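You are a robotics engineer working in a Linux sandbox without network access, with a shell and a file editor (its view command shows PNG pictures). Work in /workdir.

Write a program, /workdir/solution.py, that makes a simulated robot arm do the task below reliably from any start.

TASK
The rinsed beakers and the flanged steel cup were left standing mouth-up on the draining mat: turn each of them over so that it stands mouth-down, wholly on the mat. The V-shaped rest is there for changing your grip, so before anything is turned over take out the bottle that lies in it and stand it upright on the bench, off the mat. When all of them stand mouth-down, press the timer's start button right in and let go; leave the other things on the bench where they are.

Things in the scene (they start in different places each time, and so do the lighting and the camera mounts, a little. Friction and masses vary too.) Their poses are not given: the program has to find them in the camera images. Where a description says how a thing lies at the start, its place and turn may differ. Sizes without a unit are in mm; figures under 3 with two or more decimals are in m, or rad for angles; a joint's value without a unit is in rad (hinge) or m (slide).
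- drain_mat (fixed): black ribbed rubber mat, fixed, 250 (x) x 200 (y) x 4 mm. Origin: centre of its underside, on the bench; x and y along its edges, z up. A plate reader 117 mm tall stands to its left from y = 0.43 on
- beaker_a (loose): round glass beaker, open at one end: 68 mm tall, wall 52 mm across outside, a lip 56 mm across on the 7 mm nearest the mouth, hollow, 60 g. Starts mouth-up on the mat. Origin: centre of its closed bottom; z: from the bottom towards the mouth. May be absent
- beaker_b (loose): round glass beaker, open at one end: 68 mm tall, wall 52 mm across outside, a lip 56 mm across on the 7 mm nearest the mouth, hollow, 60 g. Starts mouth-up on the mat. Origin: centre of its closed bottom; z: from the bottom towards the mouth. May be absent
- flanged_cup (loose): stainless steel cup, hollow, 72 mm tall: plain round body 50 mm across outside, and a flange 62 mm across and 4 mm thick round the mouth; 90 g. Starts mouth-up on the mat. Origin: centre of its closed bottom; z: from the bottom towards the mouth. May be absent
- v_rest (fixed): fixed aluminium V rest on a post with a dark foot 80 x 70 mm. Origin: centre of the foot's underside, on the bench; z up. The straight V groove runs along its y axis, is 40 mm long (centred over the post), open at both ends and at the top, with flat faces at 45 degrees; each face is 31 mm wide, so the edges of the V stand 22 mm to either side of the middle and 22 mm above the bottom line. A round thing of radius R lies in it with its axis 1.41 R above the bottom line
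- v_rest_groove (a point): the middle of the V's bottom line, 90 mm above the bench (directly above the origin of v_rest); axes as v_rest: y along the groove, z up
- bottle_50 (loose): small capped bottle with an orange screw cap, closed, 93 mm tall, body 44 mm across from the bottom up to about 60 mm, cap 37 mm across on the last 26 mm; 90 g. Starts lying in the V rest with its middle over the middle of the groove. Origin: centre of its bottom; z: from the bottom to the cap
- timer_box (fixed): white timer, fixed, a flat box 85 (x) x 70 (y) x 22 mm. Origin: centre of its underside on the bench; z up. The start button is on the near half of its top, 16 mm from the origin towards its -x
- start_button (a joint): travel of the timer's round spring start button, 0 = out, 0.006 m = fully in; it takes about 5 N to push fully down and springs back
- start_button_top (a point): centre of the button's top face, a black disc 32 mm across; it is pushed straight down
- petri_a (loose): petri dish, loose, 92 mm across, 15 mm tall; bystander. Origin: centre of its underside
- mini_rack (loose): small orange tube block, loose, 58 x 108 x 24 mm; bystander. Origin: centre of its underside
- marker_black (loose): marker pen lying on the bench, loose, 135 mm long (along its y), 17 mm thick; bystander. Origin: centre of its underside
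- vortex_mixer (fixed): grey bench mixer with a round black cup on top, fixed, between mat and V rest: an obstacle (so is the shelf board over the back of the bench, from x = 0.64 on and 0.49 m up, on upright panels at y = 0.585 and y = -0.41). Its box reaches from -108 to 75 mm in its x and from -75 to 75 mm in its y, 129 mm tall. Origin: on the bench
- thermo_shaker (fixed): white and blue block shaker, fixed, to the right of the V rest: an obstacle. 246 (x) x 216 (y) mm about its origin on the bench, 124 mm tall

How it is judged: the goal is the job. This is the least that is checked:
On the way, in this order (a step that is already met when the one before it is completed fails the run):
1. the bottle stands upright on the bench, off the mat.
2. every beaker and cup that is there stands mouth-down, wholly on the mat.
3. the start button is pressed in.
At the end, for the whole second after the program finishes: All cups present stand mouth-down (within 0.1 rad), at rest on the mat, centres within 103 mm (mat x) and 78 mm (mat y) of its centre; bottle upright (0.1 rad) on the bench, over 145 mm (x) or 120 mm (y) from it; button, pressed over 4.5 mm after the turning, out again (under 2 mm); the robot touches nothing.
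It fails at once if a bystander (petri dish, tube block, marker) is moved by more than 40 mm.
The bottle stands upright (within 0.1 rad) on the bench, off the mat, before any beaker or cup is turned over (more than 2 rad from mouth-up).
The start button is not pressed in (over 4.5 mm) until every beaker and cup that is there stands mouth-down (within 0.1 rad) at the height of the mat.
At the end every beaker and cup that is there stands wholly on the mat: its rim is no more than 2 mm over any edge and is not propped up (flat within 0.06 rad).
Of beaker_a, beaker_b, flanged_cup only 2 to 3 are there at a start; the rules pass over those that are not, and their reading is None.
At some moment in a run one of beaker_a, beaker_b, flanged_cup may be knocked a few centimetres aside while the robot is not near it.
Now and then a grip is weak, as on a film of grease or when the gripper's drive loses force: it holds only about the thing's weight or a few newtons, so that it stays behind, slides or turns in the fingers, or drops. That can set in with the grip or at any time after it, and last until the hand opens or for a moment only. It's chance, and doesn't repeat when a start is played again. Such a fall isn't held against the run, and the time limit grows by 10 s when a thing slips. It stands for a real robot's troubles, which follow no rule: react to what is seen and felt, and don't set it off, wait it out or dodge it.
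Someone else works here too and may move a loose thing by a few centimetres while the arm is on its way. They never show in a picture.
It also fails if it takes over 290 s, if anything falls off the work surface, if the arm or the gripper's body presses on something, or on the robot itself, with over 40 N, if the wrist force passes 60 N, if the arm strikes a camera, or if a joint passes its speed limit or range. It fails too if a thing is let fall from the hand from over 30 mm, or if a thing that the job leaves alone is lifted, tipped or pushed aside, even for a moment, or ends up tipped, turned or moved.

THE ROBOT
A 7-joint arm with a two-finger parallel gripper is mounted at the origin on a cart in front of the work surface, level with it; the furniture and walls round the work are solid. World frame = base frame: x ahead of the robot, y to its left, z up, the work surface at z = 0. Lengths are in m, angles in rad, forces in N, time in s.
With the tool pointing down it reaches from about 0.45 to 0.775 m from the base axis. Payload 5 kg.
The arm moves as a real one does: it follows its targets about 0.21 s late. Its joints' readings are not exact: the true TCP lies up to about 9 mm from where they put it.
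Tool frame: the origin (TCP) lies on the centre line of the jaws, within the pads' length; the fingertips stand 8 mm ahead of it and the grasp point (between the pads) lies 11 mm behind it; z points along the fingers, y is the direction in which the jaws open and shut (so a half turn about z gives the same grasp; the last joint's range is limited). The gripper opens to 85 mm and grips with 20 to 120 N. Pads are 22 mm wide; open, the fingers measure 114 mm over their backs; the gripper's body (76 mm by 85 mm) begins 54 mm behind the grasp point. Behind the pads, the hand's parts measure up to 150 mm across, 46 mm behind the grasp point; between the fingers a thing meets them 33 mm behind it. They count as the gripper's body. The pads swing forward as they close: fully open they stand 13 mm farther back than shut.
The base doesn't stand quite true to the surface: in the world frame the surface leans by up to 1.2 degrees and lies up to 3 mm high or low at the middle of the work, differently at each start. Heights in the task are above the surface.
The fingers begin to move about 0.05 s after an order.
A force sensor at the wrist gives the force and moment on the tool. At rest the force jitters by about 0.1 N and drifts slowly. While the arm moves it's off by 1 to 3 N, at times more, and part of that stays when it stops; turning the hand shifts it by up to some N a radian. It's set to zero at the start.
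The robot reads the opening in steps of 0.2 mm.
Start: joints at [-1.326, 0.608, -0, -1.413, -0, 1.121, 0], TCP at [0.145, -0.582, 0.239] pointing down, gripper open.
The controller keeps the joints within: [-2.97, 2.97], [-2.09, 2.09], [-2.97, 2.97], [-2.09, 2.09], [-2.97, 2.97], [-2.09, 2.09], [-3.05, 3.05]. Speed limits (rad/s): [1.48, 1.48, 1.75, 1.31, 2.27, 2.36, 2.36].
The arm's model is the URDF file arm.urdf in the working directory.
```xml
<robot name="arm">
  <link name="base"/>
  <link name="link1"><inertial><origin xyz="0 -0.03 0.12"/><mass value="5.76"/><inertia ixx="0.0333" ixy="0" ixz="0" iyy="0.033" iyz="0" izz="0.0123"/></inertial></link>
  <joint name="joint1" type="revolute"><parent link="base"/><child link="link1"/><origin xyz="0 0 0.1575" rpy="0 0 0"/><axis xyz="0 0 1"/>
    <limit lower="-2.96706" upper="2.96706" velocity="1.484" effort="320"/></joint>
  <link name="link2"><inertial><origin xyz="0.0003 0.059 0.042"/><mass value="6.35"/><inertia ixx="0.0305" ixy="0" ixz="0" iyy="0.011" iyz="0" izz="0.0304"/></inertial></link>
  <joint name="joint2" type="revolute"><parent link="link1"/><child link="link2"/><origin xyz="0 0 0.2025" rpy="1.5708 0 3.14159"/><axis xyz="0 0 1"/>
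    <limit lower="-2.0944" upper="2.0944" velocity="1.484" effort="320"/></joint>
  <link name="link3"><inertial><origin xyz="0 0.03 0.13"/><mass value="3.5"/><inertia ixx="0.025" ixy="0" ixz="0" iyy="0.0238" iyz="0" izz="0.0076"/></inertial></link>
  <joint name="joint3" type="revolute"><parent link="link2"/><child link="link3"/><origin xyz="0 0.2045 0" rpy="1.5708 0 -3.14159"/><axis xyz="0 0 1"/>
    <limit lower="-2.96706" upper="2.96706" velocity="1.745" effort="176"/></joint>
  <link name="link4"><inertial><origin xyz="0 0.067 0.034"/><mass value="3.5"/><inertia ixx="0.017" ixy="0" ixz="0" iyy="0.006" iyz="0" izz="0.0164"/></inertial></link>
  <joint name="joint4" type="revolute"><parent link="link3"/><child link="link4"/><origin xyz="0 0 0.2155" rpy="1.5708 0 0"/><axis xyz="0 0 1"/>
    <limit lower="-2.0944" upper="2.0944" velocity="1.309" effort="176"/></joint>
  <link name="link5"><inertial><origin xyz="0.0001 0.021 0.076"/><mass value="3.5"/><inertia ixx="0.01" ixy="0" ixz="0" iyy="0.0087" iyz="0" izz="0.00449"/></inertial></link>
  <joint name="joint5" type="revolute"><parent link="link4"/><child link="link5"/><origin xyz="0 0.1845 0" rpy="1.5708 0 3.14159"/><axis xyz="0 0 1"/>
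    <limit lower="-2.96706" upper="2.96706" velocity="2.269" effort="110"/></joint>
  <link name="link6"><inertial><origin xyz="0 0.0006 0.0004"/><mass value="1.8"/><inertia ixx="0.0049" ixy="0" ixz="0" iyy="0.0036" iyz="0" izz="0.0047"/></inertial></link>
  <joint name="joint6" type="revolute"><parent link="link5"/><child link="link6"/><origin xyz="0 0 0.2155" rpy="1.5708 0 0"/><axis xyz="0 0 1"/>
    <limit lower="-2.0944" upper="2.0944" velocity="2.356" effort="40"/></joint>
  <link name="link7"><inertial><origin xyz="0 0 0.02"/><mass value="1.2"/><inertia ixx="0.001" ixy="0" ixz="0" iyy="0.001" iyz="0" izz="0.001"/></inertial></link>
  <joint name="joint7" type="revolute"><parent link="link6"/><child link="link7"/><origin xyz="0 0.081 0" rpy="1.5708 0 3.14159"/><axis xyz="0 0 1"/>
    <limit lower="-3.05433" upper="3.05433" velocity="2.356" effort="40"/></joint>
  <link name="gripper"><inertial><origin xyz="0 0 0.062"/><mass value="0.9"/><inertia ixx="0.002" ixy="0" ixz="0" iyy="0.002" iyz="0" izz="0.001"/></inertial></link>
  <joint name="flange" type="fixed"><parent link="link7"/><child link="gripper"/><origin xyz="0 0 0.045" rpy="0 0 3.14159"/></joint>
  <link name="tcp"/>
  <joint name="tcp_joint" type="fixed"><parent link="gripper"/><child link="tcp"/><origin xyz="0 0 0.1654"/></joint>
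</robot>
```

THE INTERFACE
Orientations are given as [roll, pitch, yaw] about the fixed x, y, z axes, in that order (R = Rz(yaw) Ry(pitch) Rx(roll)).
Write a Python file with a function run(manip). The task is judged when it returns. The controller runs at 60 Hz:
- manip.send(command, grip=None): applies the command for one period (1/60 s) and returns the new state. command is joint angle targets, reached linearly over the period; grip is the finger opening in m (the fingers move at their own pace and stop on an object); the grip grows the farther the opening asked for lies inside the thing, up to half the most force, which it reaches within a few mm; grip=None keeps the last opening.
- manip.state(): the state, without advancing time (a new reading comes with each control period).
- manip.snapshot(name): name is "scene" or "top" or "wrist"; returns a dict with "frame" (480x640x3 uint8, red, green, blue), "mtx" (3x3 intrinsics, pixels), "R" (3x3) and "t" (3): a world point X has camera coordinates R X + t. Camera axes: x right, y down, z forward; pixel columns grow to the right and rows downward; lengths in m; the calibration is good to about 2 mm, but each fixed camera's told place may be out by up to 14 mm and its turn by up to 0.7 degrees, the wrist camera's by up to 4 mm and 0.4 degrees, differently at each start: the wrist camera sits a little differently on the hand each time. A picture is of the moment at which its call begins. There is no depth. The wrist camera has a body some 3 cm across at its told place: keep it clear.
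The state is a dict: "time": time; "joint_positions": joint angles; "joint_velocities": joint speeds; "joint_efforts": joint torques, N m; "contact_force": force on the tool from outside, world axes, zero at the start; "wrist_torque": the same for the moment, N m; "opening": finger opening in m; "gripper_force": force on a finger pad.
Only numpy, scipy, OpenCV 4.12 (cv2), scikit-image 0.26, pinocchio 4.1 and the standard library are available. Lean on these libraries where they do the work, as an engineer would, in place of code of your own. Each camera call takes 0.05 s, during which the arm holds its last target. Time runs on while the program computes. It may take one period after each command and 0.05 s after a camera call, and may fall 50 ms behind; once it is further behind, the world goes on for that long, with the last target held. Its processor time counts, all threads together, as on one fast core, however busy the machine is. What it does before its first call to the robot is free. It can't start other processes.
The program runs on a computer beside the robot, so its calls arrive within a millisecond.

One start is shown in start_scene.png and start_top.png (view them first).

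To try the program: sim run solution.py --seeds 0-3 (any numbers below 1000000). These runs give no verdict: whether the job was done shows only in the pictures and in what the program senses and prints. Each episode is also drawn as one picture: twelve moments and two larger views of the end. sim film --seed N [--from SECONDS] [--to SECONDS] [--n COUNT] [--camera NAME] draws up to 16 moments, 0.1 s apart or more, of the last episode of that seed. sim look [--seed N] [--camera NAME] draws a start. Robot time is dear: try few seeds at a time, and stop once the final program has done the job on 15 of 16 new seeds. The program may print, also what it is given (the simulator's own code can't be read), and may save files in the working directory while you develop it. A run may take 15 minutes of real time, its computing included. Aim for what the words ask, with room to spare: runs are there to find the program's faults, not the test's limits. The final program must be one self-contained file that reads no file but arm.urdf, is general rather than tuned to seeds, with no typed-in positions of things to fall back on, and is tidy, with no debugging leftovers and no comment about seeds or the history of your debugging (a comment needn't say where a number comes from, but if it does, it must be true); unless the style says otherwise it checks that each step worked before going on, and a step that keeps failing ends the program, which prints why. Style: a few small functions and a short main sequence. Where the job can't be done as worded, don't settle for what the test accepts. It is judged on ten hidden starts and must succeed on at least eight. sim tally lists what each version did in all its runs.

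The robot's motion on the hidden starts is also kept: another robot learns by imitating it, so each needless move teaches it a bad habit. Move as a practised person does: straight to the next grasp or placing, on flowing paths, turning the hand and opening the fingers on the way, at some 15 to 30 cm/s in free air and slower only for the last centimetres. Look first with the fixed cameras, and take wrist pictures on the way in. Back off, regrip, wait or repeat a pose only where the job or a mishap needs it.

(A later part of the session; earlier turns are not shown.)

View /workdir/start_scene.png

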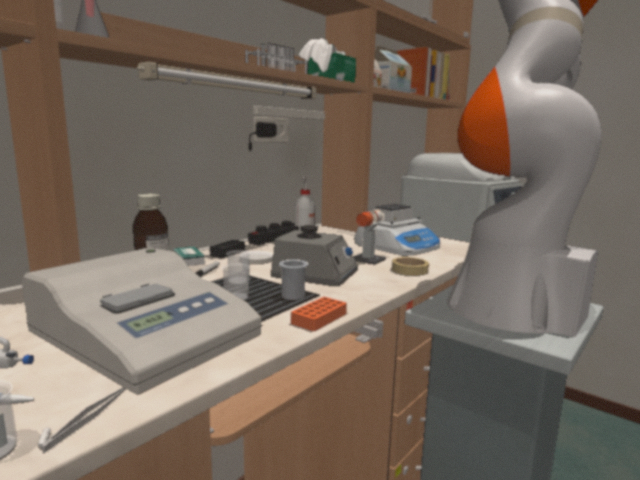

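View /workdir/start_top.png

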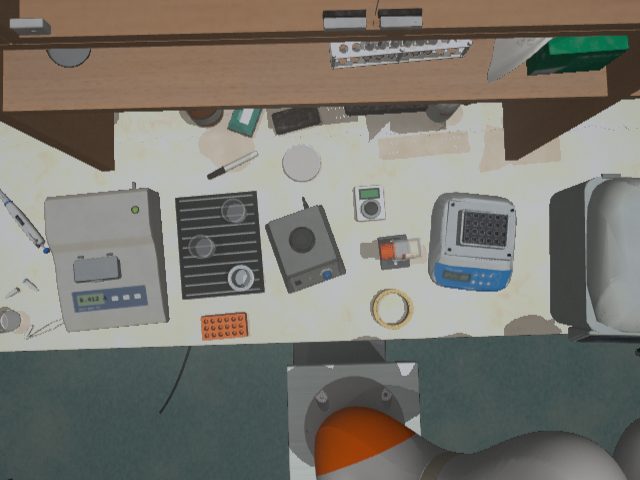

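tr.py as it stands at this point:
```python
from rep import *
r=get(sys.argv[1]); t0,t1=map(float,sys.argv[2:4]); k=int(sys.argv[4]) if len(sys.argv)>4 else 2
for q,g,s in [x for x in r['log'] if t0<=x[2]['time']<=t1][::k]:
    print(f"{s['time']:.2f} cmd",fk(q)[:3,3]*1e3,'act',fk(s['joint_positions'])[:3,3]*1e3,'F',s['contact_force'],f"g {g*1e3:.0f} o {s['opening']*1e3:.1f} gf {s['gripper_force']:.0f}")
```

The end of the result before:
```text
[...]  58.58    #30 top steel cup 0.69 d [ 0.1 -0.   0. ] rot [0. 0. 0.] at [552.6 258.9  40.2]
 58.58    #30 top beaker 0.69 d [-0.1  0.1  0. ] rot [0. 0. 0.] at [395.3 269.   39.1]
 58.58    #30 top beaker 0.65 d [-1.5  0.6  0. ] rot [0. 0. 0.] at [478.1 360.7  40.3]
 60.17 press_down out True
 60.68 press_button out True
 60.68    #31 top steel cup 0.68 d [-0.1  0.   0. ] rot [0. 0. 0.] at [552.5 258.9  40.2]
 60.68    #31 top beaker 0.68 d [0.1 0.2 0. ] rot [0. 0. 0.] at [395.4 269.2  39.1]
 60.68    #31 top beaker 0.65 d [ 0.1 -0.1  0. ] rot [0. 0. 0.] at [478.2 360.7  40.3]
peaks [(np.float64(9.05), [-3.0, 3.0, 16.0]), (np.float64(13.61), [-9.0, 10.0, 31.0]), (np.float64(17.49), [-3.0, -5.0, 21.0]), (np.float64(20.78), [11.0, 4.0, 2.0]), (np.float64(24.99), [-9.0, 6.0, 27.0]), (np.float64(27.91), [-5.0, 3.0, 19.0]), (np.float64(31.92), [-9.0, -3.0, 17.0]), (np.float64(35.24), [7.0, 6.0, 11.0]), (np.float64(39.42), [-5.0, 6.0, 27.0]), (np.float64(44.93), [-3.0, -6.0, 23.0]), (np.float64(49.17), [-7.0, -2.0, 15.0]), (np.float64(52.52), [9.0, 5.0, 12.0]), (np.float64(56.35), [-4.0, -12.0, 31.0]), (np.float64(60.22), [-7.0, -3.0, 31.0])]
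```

```bash
cd /workdir && python tr.py 8963 13.0 14.0 1 | cut -c1-150; python tr.py 8963 52.0 52.6 1 | cut -c1-150;  python tr.py 8963 65.3 66.2 1 | cut -c1-150; python tr.py 8963 69.1 70 2 | cut -c1-150
```

```text
13.00 cmd [537.1 253.   41.3] act [536.4 256.7  47.9] F [ 0.1 -0.3 -1.1] g 76 o 75.9 gf 0
13.02 cmd [537.1 253.   41.3] act [536.5 256.2  47.1] F [ 0.5 -0.3 -0.8] g 76 o 75.9 gf 0
13.03 cmd [537.1 253.   41.3] act [536.6 255.8  46.3] F [ 0.4 -0.6 -0.6] g 76 o 75.9 gf 0
13.05 cmd [537.1 253.   41.3] act [536.6 255.4  45.6] F [ 0.3 -0.6 -0.8] g 76 o 75.9 gf 0
13.07 cmd [537.1 253.   41.3] act [536.7 255.1  45.1] F [ 0.1 -0.4 -0.8] g 76 o 75.9 gf 0
13.08 cmd [537.1 253.   41.3] act [536.7 254.8  44.6] F [-0.  -0.6 -0.6] g 76 o 75.9 gf 0
13.10 cmd [537.1 253.   41.3] act [536.8 254.5  44.1] F [-0.1 -0.4 -0.7] g 76 o 75.9 gf 0
13.12 cmd [537.1 253.   41.3] act [536.9 254.3  43.7] F [-0.2 -0.3 -0.7] g 76 o 75.9 gf 0
13.13 cmd [537.1 253.   41.3] act [536.9 254.1  43.4] F [ 0.  -0.3 -0.2] g 76 o 75.9 gf 0
13.15 cmd [537.1 253.   41.3] act [537.  253.9  43.1] F [ 0.3 -0.3 -0.7] g 76 o 75.9 gf 0
13.17 cmd [537.1 253.   41.3] act [536.9 253.8  42.8] F [-0.  -0.2 -0.5] g 76 o 75.9 gf 0
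13.18 cmd [536.9 253.8  42.8] act [537.  253.7  42.7] F [ 0.1 -0.2 -0.5] g 76 o 75.9 gf 0
13.20 cmd [536.9 253.8  42.8] act [537.  253.6  42.5] F [-0.1 -0.1 -0.4] g 34 o 75.9 gf 0
13.22 cmd [536.9 253.8  42.8] act [537.  253.5  42.3] F [-0.2 -0.3 -0.4] g 34 o 75.9 gf 0
13.23 cmd [536.9 253.8  42.8] act [537.  253.4  42.2] F [-0.1 -0.6 -0.8] g 34 o 75.9 gf 0
13.25 cmd [536.9 253.8  42.8] act [537.  253.4  42.1] F [ 0.1 -0.4 -0.7] g 34 o 74.6 gf 0
13.27 cmd [536.9 253.8  42.8] act [537.  253.4  42.2] F [ 0.  -0.4 -0.7] g 34 o 72.5 gf 0
13.28 cmd [536.9 253.8  42.8] act [537.  253.4  42.2] F [-0.1 -0.5 -0.3] g 34 o 70.2 gf 0
13.30 cmd [536.9 253.8  42.8] act [537.  253.4  42.2] F [-0.1 -0.2 -0.3] g 34 o 68.0 gf 0
13.32 cmd [536.9 253.8  42.8] act [537.  253.5  42.2] F [-0.1 -0.3 -0. ] g 34 o 65.6 gf 0
13.33 cmd [536.9 253.8  42.8] act [537.  253.5  42.3] F [-0.2 -0.2 -0.1] g 34 o 63.1 gf 0
13.35 cmd [536.9 253.8  42.8] act [537.  253.6  42.4] F [ 0.  -0.2  0.2] g 34 o 60.7 gf 0
13.37 cmd [536.9 253.8  42.8] act [537.  253.6  42.4] F [-0.  -0.1 -0.1] g 34 o 58.3 gf 0
13.38 cmd [536.9 253.8  42.8] act [536.9 253.6  42.5] F [ 0.1 -0.3 -0.1] g 34 o 55.9 gf 0
13.40 cmd [536.9 253.8  42.8] act [537.  253.7  42.5] F [ 0.  -0.2 -0.1] g 34 o 53.5 gf 0
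13.42 cmd [536.9 253.8  42.8] act [537.  253.6  42.5] F [0.8 0.2 0.4] g 34 o 50.9 gf 1
13.43 cmd [536.9 253.8  42.8] act [537.  253.7  42.7] F [-3.8  6.8 27.9] g 34 o 49.0 gf 60
13.45 cmd [536.9 253.8  42.8] act [537.  253.8  43. ] F [-2.   3.9  7.4] g 34 o 48.8 gf 60
13.47 cmd [536.9 253.8  42.8] act [537.  253.9  43. ] F [-1.6  2.3  5.2] g 34 o 48.8 gf 60
13.48 cmd [536.8 254.4  43.8] act [537.  253.9  43. ] F [-1.2  2.4  6.2] g 34 o 48.8 gf 61
13.50 cmd [536.7 255.   44.8] act [537.  253.9  43. ] F [-1.1  2.4  5.8] g 34 o 48.8 gf 61
13.52 cmd [536.6 255.7  45.9] act [537.  253.9  43. ] F [-1.1  2.1  5.6] g 34 o 48.8 gf 61
13.53 cmd [536.5 256.4  47.2] act [537.  253.9  43. ] F [-0.6  1.6  3.6] g 34 o 48.8 gf 61
13.55 cmd [536.3 257.2  48.6] act [537. 254.  43.] F [0.2 0.6 0.6] g 34 o 48.8 gf 61
13.57 cmd [536.2 258.2  50.1] act [537.  254.   43.2] F [-0.3 -0.5 -1.8] g 34 o 48.8 gf 61
13.58 cmd [536.  259.2  51.7] act [536.9 254.1  43.3] F [-0.2 -0.7 -2.4] g 34 o 48.8 gf 61
13.60 cmd [535.8 260.2  53.6] act [536.8 254.3  43.6] F [-0.  -0.9 -2.6] g 34 o 48.8 gf 61
13.62 cmd [535.6 261.4  55.5] act [536.8 254.5  44. ] F [-0.  -1.3 -2.4] g 34 o 48.8 gf 61
13.63 cmd [535.4 262.6  57.6] act [536.7 254.8  44.5] F [ 0.1 -0.9 -2.1] g 34 o 48.8 gf 61
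13.65 cmd [535.1 264.   59.8] act [536.6 255.2  45.1] F [ 0.6 -0.8 -2.2] g 34 o 48.8 gf 61
13.67 cmd [534.9 265.4  62.1] act [536.5 255.6  45.8] F [-0.1 -1.1 -2. ] g 34 o 48.8 gf 61
13.68 cmd [534.6 266.8  64.5] act [536.5 256.1  46.8] F [ 0.2 -1.  -2. ] g 34 o 48.8 gf 61
13.70 cmd [534.4 268.4  67.1] act [536.4 256.7  47.8] F [-0.4 -0.8 -2.1] g 34 o 48.8 gf 61
13.72 cmd [534.1 270.   69.9] act [536.2 257.4  48.9] F [-0.6 -1.2 -2.2] g 34 o 48.8 gf 61
13.73 cmd [533.8 271.7  72.7] act [536.1 258.1  50.2] F [ 0.1 -1.5 -2.1] g 34 o 48.8 gf 61
13.75 cmd [533.5 273.5  75.7] act [536.  259.   51.6] F [-0.2 -1.7 -1. ] g 34 o 48.8 gf 61
13.77 cmd [533.1 275.4  78.9] act [535.8 259.9  53.1] F [-0.6 -1.9 -1.2] g 34 o 48.8 gf 61
13.78 cmd [532.8 277.4  82.1] act [535.7 260.9  54.7] F [-0.1 -1.7 -0.9] g 34 o 48.8 gf 61
13.80 cmd [532.4 279.4  85.5] act [535.5 262.   56.5] F [-0.6 -1.5 -1.3] g 34 o 48.8 gf 61
13.82 cmd [532.1 281.5  89. ] act [535.4 263.2  58.5] F [ 0.4 -1.9 -2. ] g 34 o 48.8 gf 61
13.83 cmd [531.7 283.7  92.7] act [535.1 264.3  60.5] F [ 0.7 -1.1 -1.8] g 34 o 48.8 gf 61
13.85 cmd [531.1 285.3  96.8] act [534.9 265.7  62.7] F [-0.2 -2.  -2.4] g 34 o 48.8 gf 61
13.87 cmd [530.2 286.  101.2] act [534.8 267.   65. ] F [-0.7 -2.  -1.9] g 34 o 48.8 gf 61
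13.88 cmd [529.2 285.9 105.8] act [534.5 268.5  67.4] F [-0.3 -1.9 -1.9] g 34 o 48.8 gf 61
13.90 cmd [528.2 285.3 110.2] act [534.2 270.   70. ] F [ 0.3 -0.9 -2.7] g 34 o 48.8 gf 61
13.92 cmd [527.  284.3 114.5] act [533.9 271.6  72.7] F [ 0.5  0.2 -2.8] g 34 o 48.8 gf 61
13.93 cmd [525.9 282.9 118.8] act [533.6 273.2  75.5] F [-0.5  0.5 -2.5] g 34 o 48.8 gf 61
13.95 cmd [524.7 281.4 122.9] act [533.2 274.6  78.5] F [-0.3  1.1 -2.4] g 34 o 48.8 gf 61
13.97 cmd [523.5 279.8 127. ] act [532.7 276.   81.7] F [-0.6  1.6 -3.1] g 34 o 48.8 gf 61
13.98 cmd [522.3 277.9 130.9] act [532.2 277.1  85. ] F [-1.1  2.3 -2. ] g 34 o 48.8 gf 61
14.00 cmd [521.  276.  134.9] act [531.6 278.   88.5] F [-1.   2.6 -1.8] g 34 o 48.8 gf 61
52.00 cmd [434.8 -47.5 111.5] act [434.9 -46.  114. ] F [-1.  -0.5  0.3] g 76 o 75.9 gf 0
52.02 cmd [434.8 -47.5 111.5] act [434.9 -46.2 113.6] F [-1.2 -0.5  0.4] g 76 o 75.9 gf 0
52.03 cmd [434.8 -47.5 111.5] act [434.9 -46.4 113.3] F [-1.  -0.4  0.1] g 76 o 75.9 gf 0
52.05 cmd [434.8 -47.5 111.5] act [434.9 -46.6 113.1] F [-0.7 -0.9  0.2] g 76 o 75.9 gf 0
52.07 cmd [434.9 -46.6 113.1] act [434.9 -46.7 112.8] F [-1.1 -0.6 -0.1] g 76 o 75.9 gf 0
52.08 cmd [434.9 -46.6 113.1] act [434.8 -46.8 112.6] F [-1.1 -0.7 -0.1] g 34 o 75.9 gf 0
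52.10 cmd [434.9 -46.6 113.1] act [434.8 -46.9 112.5] F [-1.  -0.6  0.2] g 34 o 75.9 gf 0
52.12 cmd [434.9 -46.6 113.1] act [434.9 -47.  112.4] F [-1.  -0.7 -0.3] g 34 o 75.9 gf 0
52.13 cmd [434.9 -46.6 113.1] act [434.8 -47.  112.3] F [-0.7 -0.7 -0.2] g 34 o 74.6 gf 0
52.15 cmd [434.9 -46.6 113.1] act [434.8 -47.  112.4] F [-1.  -0.8 -0.1] g 34 o 72.5 gf 0
52.17 cmd [434.9 -46.6 113.1] act [434.8 -47.  112.4] F [-0.8 -0.6  0.4] g 34 o 70.2 gf 0
52.18 cmd [434.9 -46.6 113.1] act [434.8 -47.  112.4] F [-0.9 -0.6  0.4] g 34 o 68.0 gf 0
52.20 cmd [434.9 -46.6 113.1] act [434.8 -46.9 112.4] F [-0.8 -0.5  0.4] g 34 o 65.6 gf 0
52.22 cmd [434.9 -46.6 113.1] act [434.9 -46.9 112.5] F [-0.7 -0.6  0.3] g 34 o 63.1 gf 0
52.23 cmd [434.9 -46.6 113.1] act [434.8 -46.8 112.5] F [-0.9 -0.5  0.3] g 34 o 60.7 gf 0
52.25 cmd [434.9 -46.6 113.1] act [434.9 -46.8 112.6] F [-0.8 -0.5  0.3] g 34 o 58.3 gf 0
52.27 cmd [434.9 -46.6 113.1] act [434.9 -46.8 112.7] F [25.7 -4.2 10.2] g 34 o 55.9 gf 16
52.28 cmd [434.9 -46.6 113.1] act [435.6 -46.6 112.9] F [48.9 -0.1 21.8] g 34 o 53.5 gf 25
52.30 cmd [434.9 -46.6 113.1] act [436.6 -46.3 113.1] F [61.1  1.2 25.5] g 34 o 51.0 gf 31
52.32 cmd [434.9 -46.6 113.1] act [437.5 -46.  113.4] F [36.2  1.9 17.9] g 34 o 49.7 gf 60
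52.33 cmd [434.9 -46.6 113.1] act [437.5 -46.  113.4] F [35.9 -1.  11.5] g 34 o 49.7 gf 60
52.35 cmd [434.9 -46.6 113.1] act [437.4 -46.  113.5] F [37.5 -0.4 15.6] g 34 o 49.7 gf 61
52.37 cmd [434.9 -46.  114. ] act [437.4 -46.  113.5] F [37.4 -0.5 14.5] g 34 o 49.7 gf 61
52.38 cmd [434.9 -45.4 115. ] act [437.4 -46.  113.6] F [37.7 -1.  14. ] g 34 o 49.7 gf 61
52.40 cmd [434.9 -44.7 116.1] act [437.4 -46.  113.5] F [37.9 -1.6 12.9] g 34 o 49.7 gf 61
52.42 cmd [434.9 -43.9 117.4] act [437.4 -46.  113.6] F [38.1 -2.5 10.5] g 34 o 49.7 gf 61
52.43 cmd [434.9 -43.1 118.8] act [437.4 -45.9 113.6] F [36.8 -3.5  8.6] g 34 o 49.7 gf 61
52.45 cmd [434.9 -42.1 120.3] act [437.3 -45.9 113.8] F [35.1 -5.   5.3] g 34 o 49.5 gf 62
52.47 cmd [435.  -41.1 122. ] act [437.2 -45.8 114. ] F [33.7 -7.1  0.6] g 34 o 49.5 gf 62
52.48 cmd [435.  -40.  123.8] act [437.1 -45.6 114.2] F [31.1 -9.7 -4. ] g 34 o 49.5 gf 63
52.50 cmd [435.  -38.9 125.7] act [436.9 -45.4 114.6] F [ 29.2 -12.  -11.2] g 34 o 49.5 gf 65
52.52 cmd [435.  -37.6 127.8] act [436.7 -45.2 115. ] F [ 26.5 -11.9 -16. ] g 34 o 49.5 gf 65
52.53 cmd [435.  -36.3 130. ] act [436.5 -44.9 115.5] F [ 27.2 -12.1 -18.9] g 34 o 49.5 gf 66
52.55 cmd [435.1 -34.9 132.3] act [436.4 -44.4 116.1] F [ 26.6 -10.2 -18.3] g 34 o 49.5 gf 66
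52.57 cmd [435.1 -33.4 134.7] act [436.3 -43.9 117. ] F [ 23.9  -9.9 -17.2] g 34 o 49.5 gf 66
52.58 cmd [435.1 -31.8 137.3] act [436.1 -43.3 118. ] F [ 0.3 -1.5  2.4] g 34 o 49.5 gf 66
52.60 cmd [435.1 -30.1 140.1] act [435.7 -42.8 119.3] F [ 0.2 -0.6 -1.5] g 34 o 49.5 gf 66
65.30 cmd [370.7 322.3  55. ] act [370.7 322.1  58.1] F [-0.9 -0.  -1.3] g 32 o 60.7 gf 65
65.32 cmd [370.7 322.3  54.7] act [370.7 322.1  57.9] F [-0.9 -0.7 -1.1] g 32 o 60.7 gf 65
65.33 cmd [370.7 322.3  54.5] act [370.7 322.1  57.6] F [-1.1 -0.7 -1.1] g 32 o 60.7 gf 65
65.35 cmd [370.7 322.3  54.2] act [370.7 322.2  57.3] F [-1.  -0.6 -1.1] g 32 o 60.7 gf 65
65.37 cmd [370.7 322.3  54. ] act [370.7 322.2  57.1] F [-1.1 -0.8 -1.1] g 32 o 60.7 gf 65
65.38 cmd [370.7 322.3  53.7] act [370.7 322.2  56.8] F [-0.8 -0.8 -1.2] g 32 o 60.7 gf 65
65.40 cmd [370.7 322.3  53.5] act [370.7 322.2  56.6] F [-0.6 -0.6 -1. ] g 32 o 60.7 gf 65
65.42 cmd [370.7 322.3  53.2] act [370.7 322.2  56.3] F [-0.8 -0.7 -1.3] g 32 o 60.7 gf 65
65.43 cmd [370.7 322.3  53. ] act [370.7 322.2  56. ] F [-0.9 -0.8 -1.3] g 32 o 60.7 gf 65
65.45 cmd [370.7 322.3  52.7] act [370.7 322.2  55.8] F [-0.9 -0.6 -1.4] g 32 o 60.7 gf 65
65.47 cmd [370.7 322.3  52.5] act [370.7 322.2  55.5] F [-0.8 -0.5 -1.3] g 32 o 60.7 gf 65
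65.48 cmd [370.7 322.3  52.2] act [370.7 322.2  55.3] F [-0.7 -0.6 -1.1] g 32 o 60.7 gf 65
65.50 cmd [370.7 322.3  52. ] act [370.7 322.2  55. ] F [-0.7 -1.1 -1.5] g 32 o 60.7 gf 65
65.52 cmd [370.7 322.3  51.7] act [370.7 322.2  54.7] F [-1.1 -1.1 -1.1] g 32 o 60.7 gf 65
65.53 cmd [370.7 322.3  51.5] act [370.7 322.2  54.5] F [-1.  -0.9 -1.5] g 32 o 60.7 gf 65
65.55 cmd [370.7 322.3  51.2] act [370.7 322.3  54.3] F [-0.6 -0.9 -1.4] g 32 o 60.7 gf 65
65.57 cmd [370.7 322.3  51. ] act [370.7 322.3  54. ] F [-0.4 -1.5 -0.5] g 32 o 60.7 gf 65
65.58 cmd [370.7 322.3  50.7] act [370.7 322.3  53.8] F [-1.  -8.2 15.2] g 32 o 60.7 gf 66
65.60 cmd [370.7 322.3  53.8] act [370.7 322.3  53.7] F [ -1.7 -12.1  24.3] g 32 o 60.7 gf 67
65.62 cmd [370.7 322.3  53.8] act [370.7 322.4  53.6] F [ -1.8 -15.4  31.4] g 82 o 60.7 gf 67
65.63 cmd [370.7 322.3  53.8] act [370.7 322.5  53.6] F [ -2.4 -18.8  37.8] g 82 o 60.7 gf 68
65.65 cmd [370.7 322.3  53.8] act [370.7 322.5  53.6] F [ -2.7 -19.5  39.2] g 82 o 60.7 gf 68
65.67 cmd [370.7 322.3  53.8] act [370.7 322.5  53.5] F [-0.3 -2.   1.2] g 82 o 62.1 gf 14
65.68 cmd [370.7 322.3  53.8] act [370.7 322.4  53.3] F [-0.6 -0.9 -0.2] g 82 o 64.2 gf 0
65.70 cmd [370.7 322.3  53.8] act [370.7 322.3  53.1] F [-0.3 -0.7 -0.6] g 82 o 66.4 gf 0
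65.72 cmd [370.7 322.3  53.8] act [370.7 322.3  53. ] F [-0.3 -0.7 -0.4] g 82 o 68.9 gf 0
65.73 cmd [370.7 322.3  53.8] act [370.7 322.3  53. ] F [-0.7 -0.7 -0.3] g 82 o 71.1 gf 0
65.75 cmd [370.7 322.3  53.8] act [370.7 322.2  53.1] F [-0.6 -0.7 -0.1] g 82 o 73.4 gf 0
65.77 cmd [370.7 322.3  53.8] act [370.7 322.3  53.1] F [-0.6 -0.6 -0. ] g 82 o 75.6 gf 0
65.78 cmd [370.7 322.3  53.8] act [370.7 322.2  53.2] F [-0.6 -0.7 -0.2] g 82 o 77.9 gf 0
65.80 cmd [370.7 322.3  53.8] act [370.7 322.3  53.3] F [-0.5 -0.6 -0.2] g 82 o 80.1 gf 0
65.82 cmd [370.7 322.3  53.8] act [370.7 322.3  53.3] F [-0.7 -0.6  0. ] g 82 o 81.3 gf 0
65.83 cmd [370.7 322.3  53.8] act [370.7 322.3  53.4] F [-0.4 -0.6  0.2] g 82 o 81.8 gf 0
65.85 cmd [370.7 322.3  53.8] act [370.7 322.2  53.4] F [-0.7 -0.5  0. ] g 82 o 82.0 gf 0
65.87 cmd [370.7 322.3  53.8] act [370.7 322.3  53.5] F [-0.6 -0.7  0.2] g 82 o 82.0 gf 0
65.93 cmd [370.8 321.7  54.8] act [370.7 322.3  53.6] F [-0.6 -0.6 -0.2] g 82 o 82.0 gf 0
65.95 cmd [371.  321.1  55.7] act [370.7 322.3  53.6] F [-0.4 -0.7 -0.2] g 82 o 82.0 gf 0
65.97 cmd [371.2 320.5  56.9] act [370.7 322.2  53.7] F [-0.5 -0.6 -0.1] g 82 o 82.0 gf 0
65.98 cmd [371.4 319.7  58.1] act [370.7 322.2  53.7] F [-0.4 -0.5 -0.4] g 82 o 82.0 gf 0
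66.00 cmd [371.6 318.9  59.5] act [370.7 322.2  53.8] F [-0.6 -0.4 -0.7] g 82 o 82.0 gf 0
66.02 cmd [371.8 318.   61. ] act [370.7 322.1  53.9] F [-0.7 -0.5 -0.6] g 82 o 82.0 gf 0
66.03 cmd [372.1 317.1  62.7] act [370.7 322.   54.2] F [-1.2 -0.5 -0.9] g 82 o 82.0 gf 0
66.05 cmd [372.4 316.   64.5] act [370.8 321.8  54.5] F [-1.5 -0.3 -1. ] g 82 o 82.0 gf 0
66.07 cmd [372.7 314.9  66.4] act [370.8 321.6  55. ] F [-1.2 -0.4 -1.6] g 82 o 82.0 gf 0
66.08 cmd [373.  313.7  68.4] act [370.9 321.3  55.5] F [-1.3 -0.2 -1.6] g 82 o 82.0 gf 0
66.10 cmd [373.3 312.4  70.6] act [371.  320.9  56.1] F [-1.4 -0.2 -1.3] g 82 o 82.0 gf 0
66.12 cmd [373.7 311.   72.9] act [371.  320.5  56.9] F [-1.5  0.5 -0.6] g 82 o 82.0 gf 0
66.13 cmd [374.1 309.6  75.4] act [371.2 319.9  57.8] F [-1.2  1.  -0.8] g 82 o 82.0 gf 0
66.15 cmd [374.5 308.1  78. ] act [371.3 319.4  58.8] F [-1.1  1.3 -1.2] g 82 o 82.0 gf 0
66.17 cmd [374.9 306.5  80.7] act [371.6 318.7  60. ] F [-1.   1.4 -1.2] g 82 o 82.0 gf 0
66.18 cmd [375.4 304.8  83.5] act [371.8 317.9  61.2] F [-1.6  1.1 -0.9] g 82 o 82.0 gf 0
66.20 cmd [375.8 303.   86.5] act [372.  317.2  62.6] F [-1.6  1.4 -0.6] g 82 o 82.0 gf 0
69.10 cmd [559.  -48.1  50.6] act [558.8 -48.2  54.9] F [-0.3 -0.3  0.4] g 0 o 0.0 gf 0
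69.13 cmd [559.  -48.1  50.1] act [558.8 -48.1  54.1] F [-1.  -0.4  2.2] g 0 o 0.0 gf 1
69.17 cmd [559.  -48.1  49.6] act [558.8 -48.1  53.3] F [-1.5 -0.4  2. ] g 0 o -0.0 gf 1
69.20 cmd [559.  -48.1  49.1] act [558.9 -48.1  52.7] F [-2.  -0.5  2.4] g 0 o -0.0 gf 1
69.23 cmd [559.  -48.1  48.6] act [558.9 -48.1  52.1] F [-2.1 -0.6  3.5] g 0 o -0.0 gf 1
69.27 cmd [559.  -48.1  48.1] act [558.9 -48.1  51.5] F [-2.  -0.4  3.5] g 0 o -0.0 gf 2
69.30 cmd [559.  -48.1  47.6] act [558.9 -48.1  50.9] F [-2.5 -0.4  3.7] g 0 o -0.0 gf 2
69.33 cmd [559.  -48.1  47.1] act [558.9 -48.1  50.4] F [-2.3 -0.7  3.9] g 0 o -0.0 gf 2
69.37 cmd [559.  -48.1  46.6] act [558.9 -48.2  49.9] F [-2.4 -0.5  4.6] g 0 o -0.0 gf 2
69.40 cmd [559.  -48.1  46.1] act [559.  -48.1  49.3] F [-2.3 -0.5  4.9] g 0 o -0.0 gf 2
69.43 cmd [559.  -48.1  45.6] act [558.9 -48.2  48.8] F [-2.6 -0.3  4.5] g 0 o -0.0 gf 2
69.47 cmd [559.  -48.1  45.1] act [559.  -48.1  48.3] F [-4.  -0.5 11. ] g 0 o -0.0 gf 6
69.50 cmd [559.  -48.1  48.1] act [559.  -48.2  48. ] F [-7.9 -1.3 22.8] g 0 o -0.0 gf 11
69.53 cmd [559.  -48.1  50.3] act [559.1 -48.1  47.6] F [-11.1  -1.8  33.2] g 0 o -0.0 gf 17
69.57 cmd [559.  -48.1  53. ] act [559.1 -48.1  47.5] F [-12.2  -1.9  34.7] g 0 o -0.0 gf 18
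69.60 cmd [559.  -48.1  56.4] act [559.  -48.2  47.8] F [-9.9 -1.3 24.3] g 0 o -0.0 gf 12
69.63 cmd [559.  -48.1  60.5] act [559.  -48.2  48.4] F [-4.8 -0.9  6.5] g 0 o -0.0 gf 4
69.67 cmd [559.  -48.1  65.1] act [558.9 -48.1  49.5] F [-3.2 -1.2  3.2] g 0 o -0.0 gf 2
69.70 cmd [559.  -48.1  70.3] act [558.9 -48.1  51.2] F [-2.6 -0.8  2. ] g 0 o -0.0 gf 2
69.73 cmd [559.  -48.1  75.2] act [558.8 -48.1  53.4] F [-2.   0.1  0.8] g 0 o -0.0 gf 1
69.77 cmd [559.  -48.1  79.7] act [558.9 -48.1  56.3] F [-0.3 -0.2 -0.8] g 0 o -0.0 gf 0
69.80 cmd [559.  -48.1  83.7] act [558.9 -48.1  59.6] F [-1.1 -0.5 -0.9] g 0 o 0.0 gf 0
69.83 cmd [559.  -48.1  87.2] act [559.  -48.   63.3] F [-1.2 -0.  -0.3] g 0 o 0.0 gf 0
69.87 cmd [559.  -48.1  90.3] act [559.  -48.   67.1] F [-1.3 -0.7 -0.7] g 0 o 0.0 gf 0
69.90 cmd [559.  -48.1  92.9] act [559.1 -48.1  71.1] F [-1.8  1.  -0.4] g 0 o 0.0 gf 0
69.93 cmd [559.  -48.1  95.1] act [559.2 -48.   74.9] F [-1.1  0.9  0.5] g 0 o 0.0 gf 0
69.97 cmd [559.  -48.1  96.8] act [559.2 -48.1  78.6] F [-0.7  0.4  0.2] g 0 o 0.0 gf 0
70.00 cmd [559.  -48.1  98. ] act [559.2 -48.   82. ] F [-0.6  0.9  0.2] g 0 o 0.0 gf 0
```

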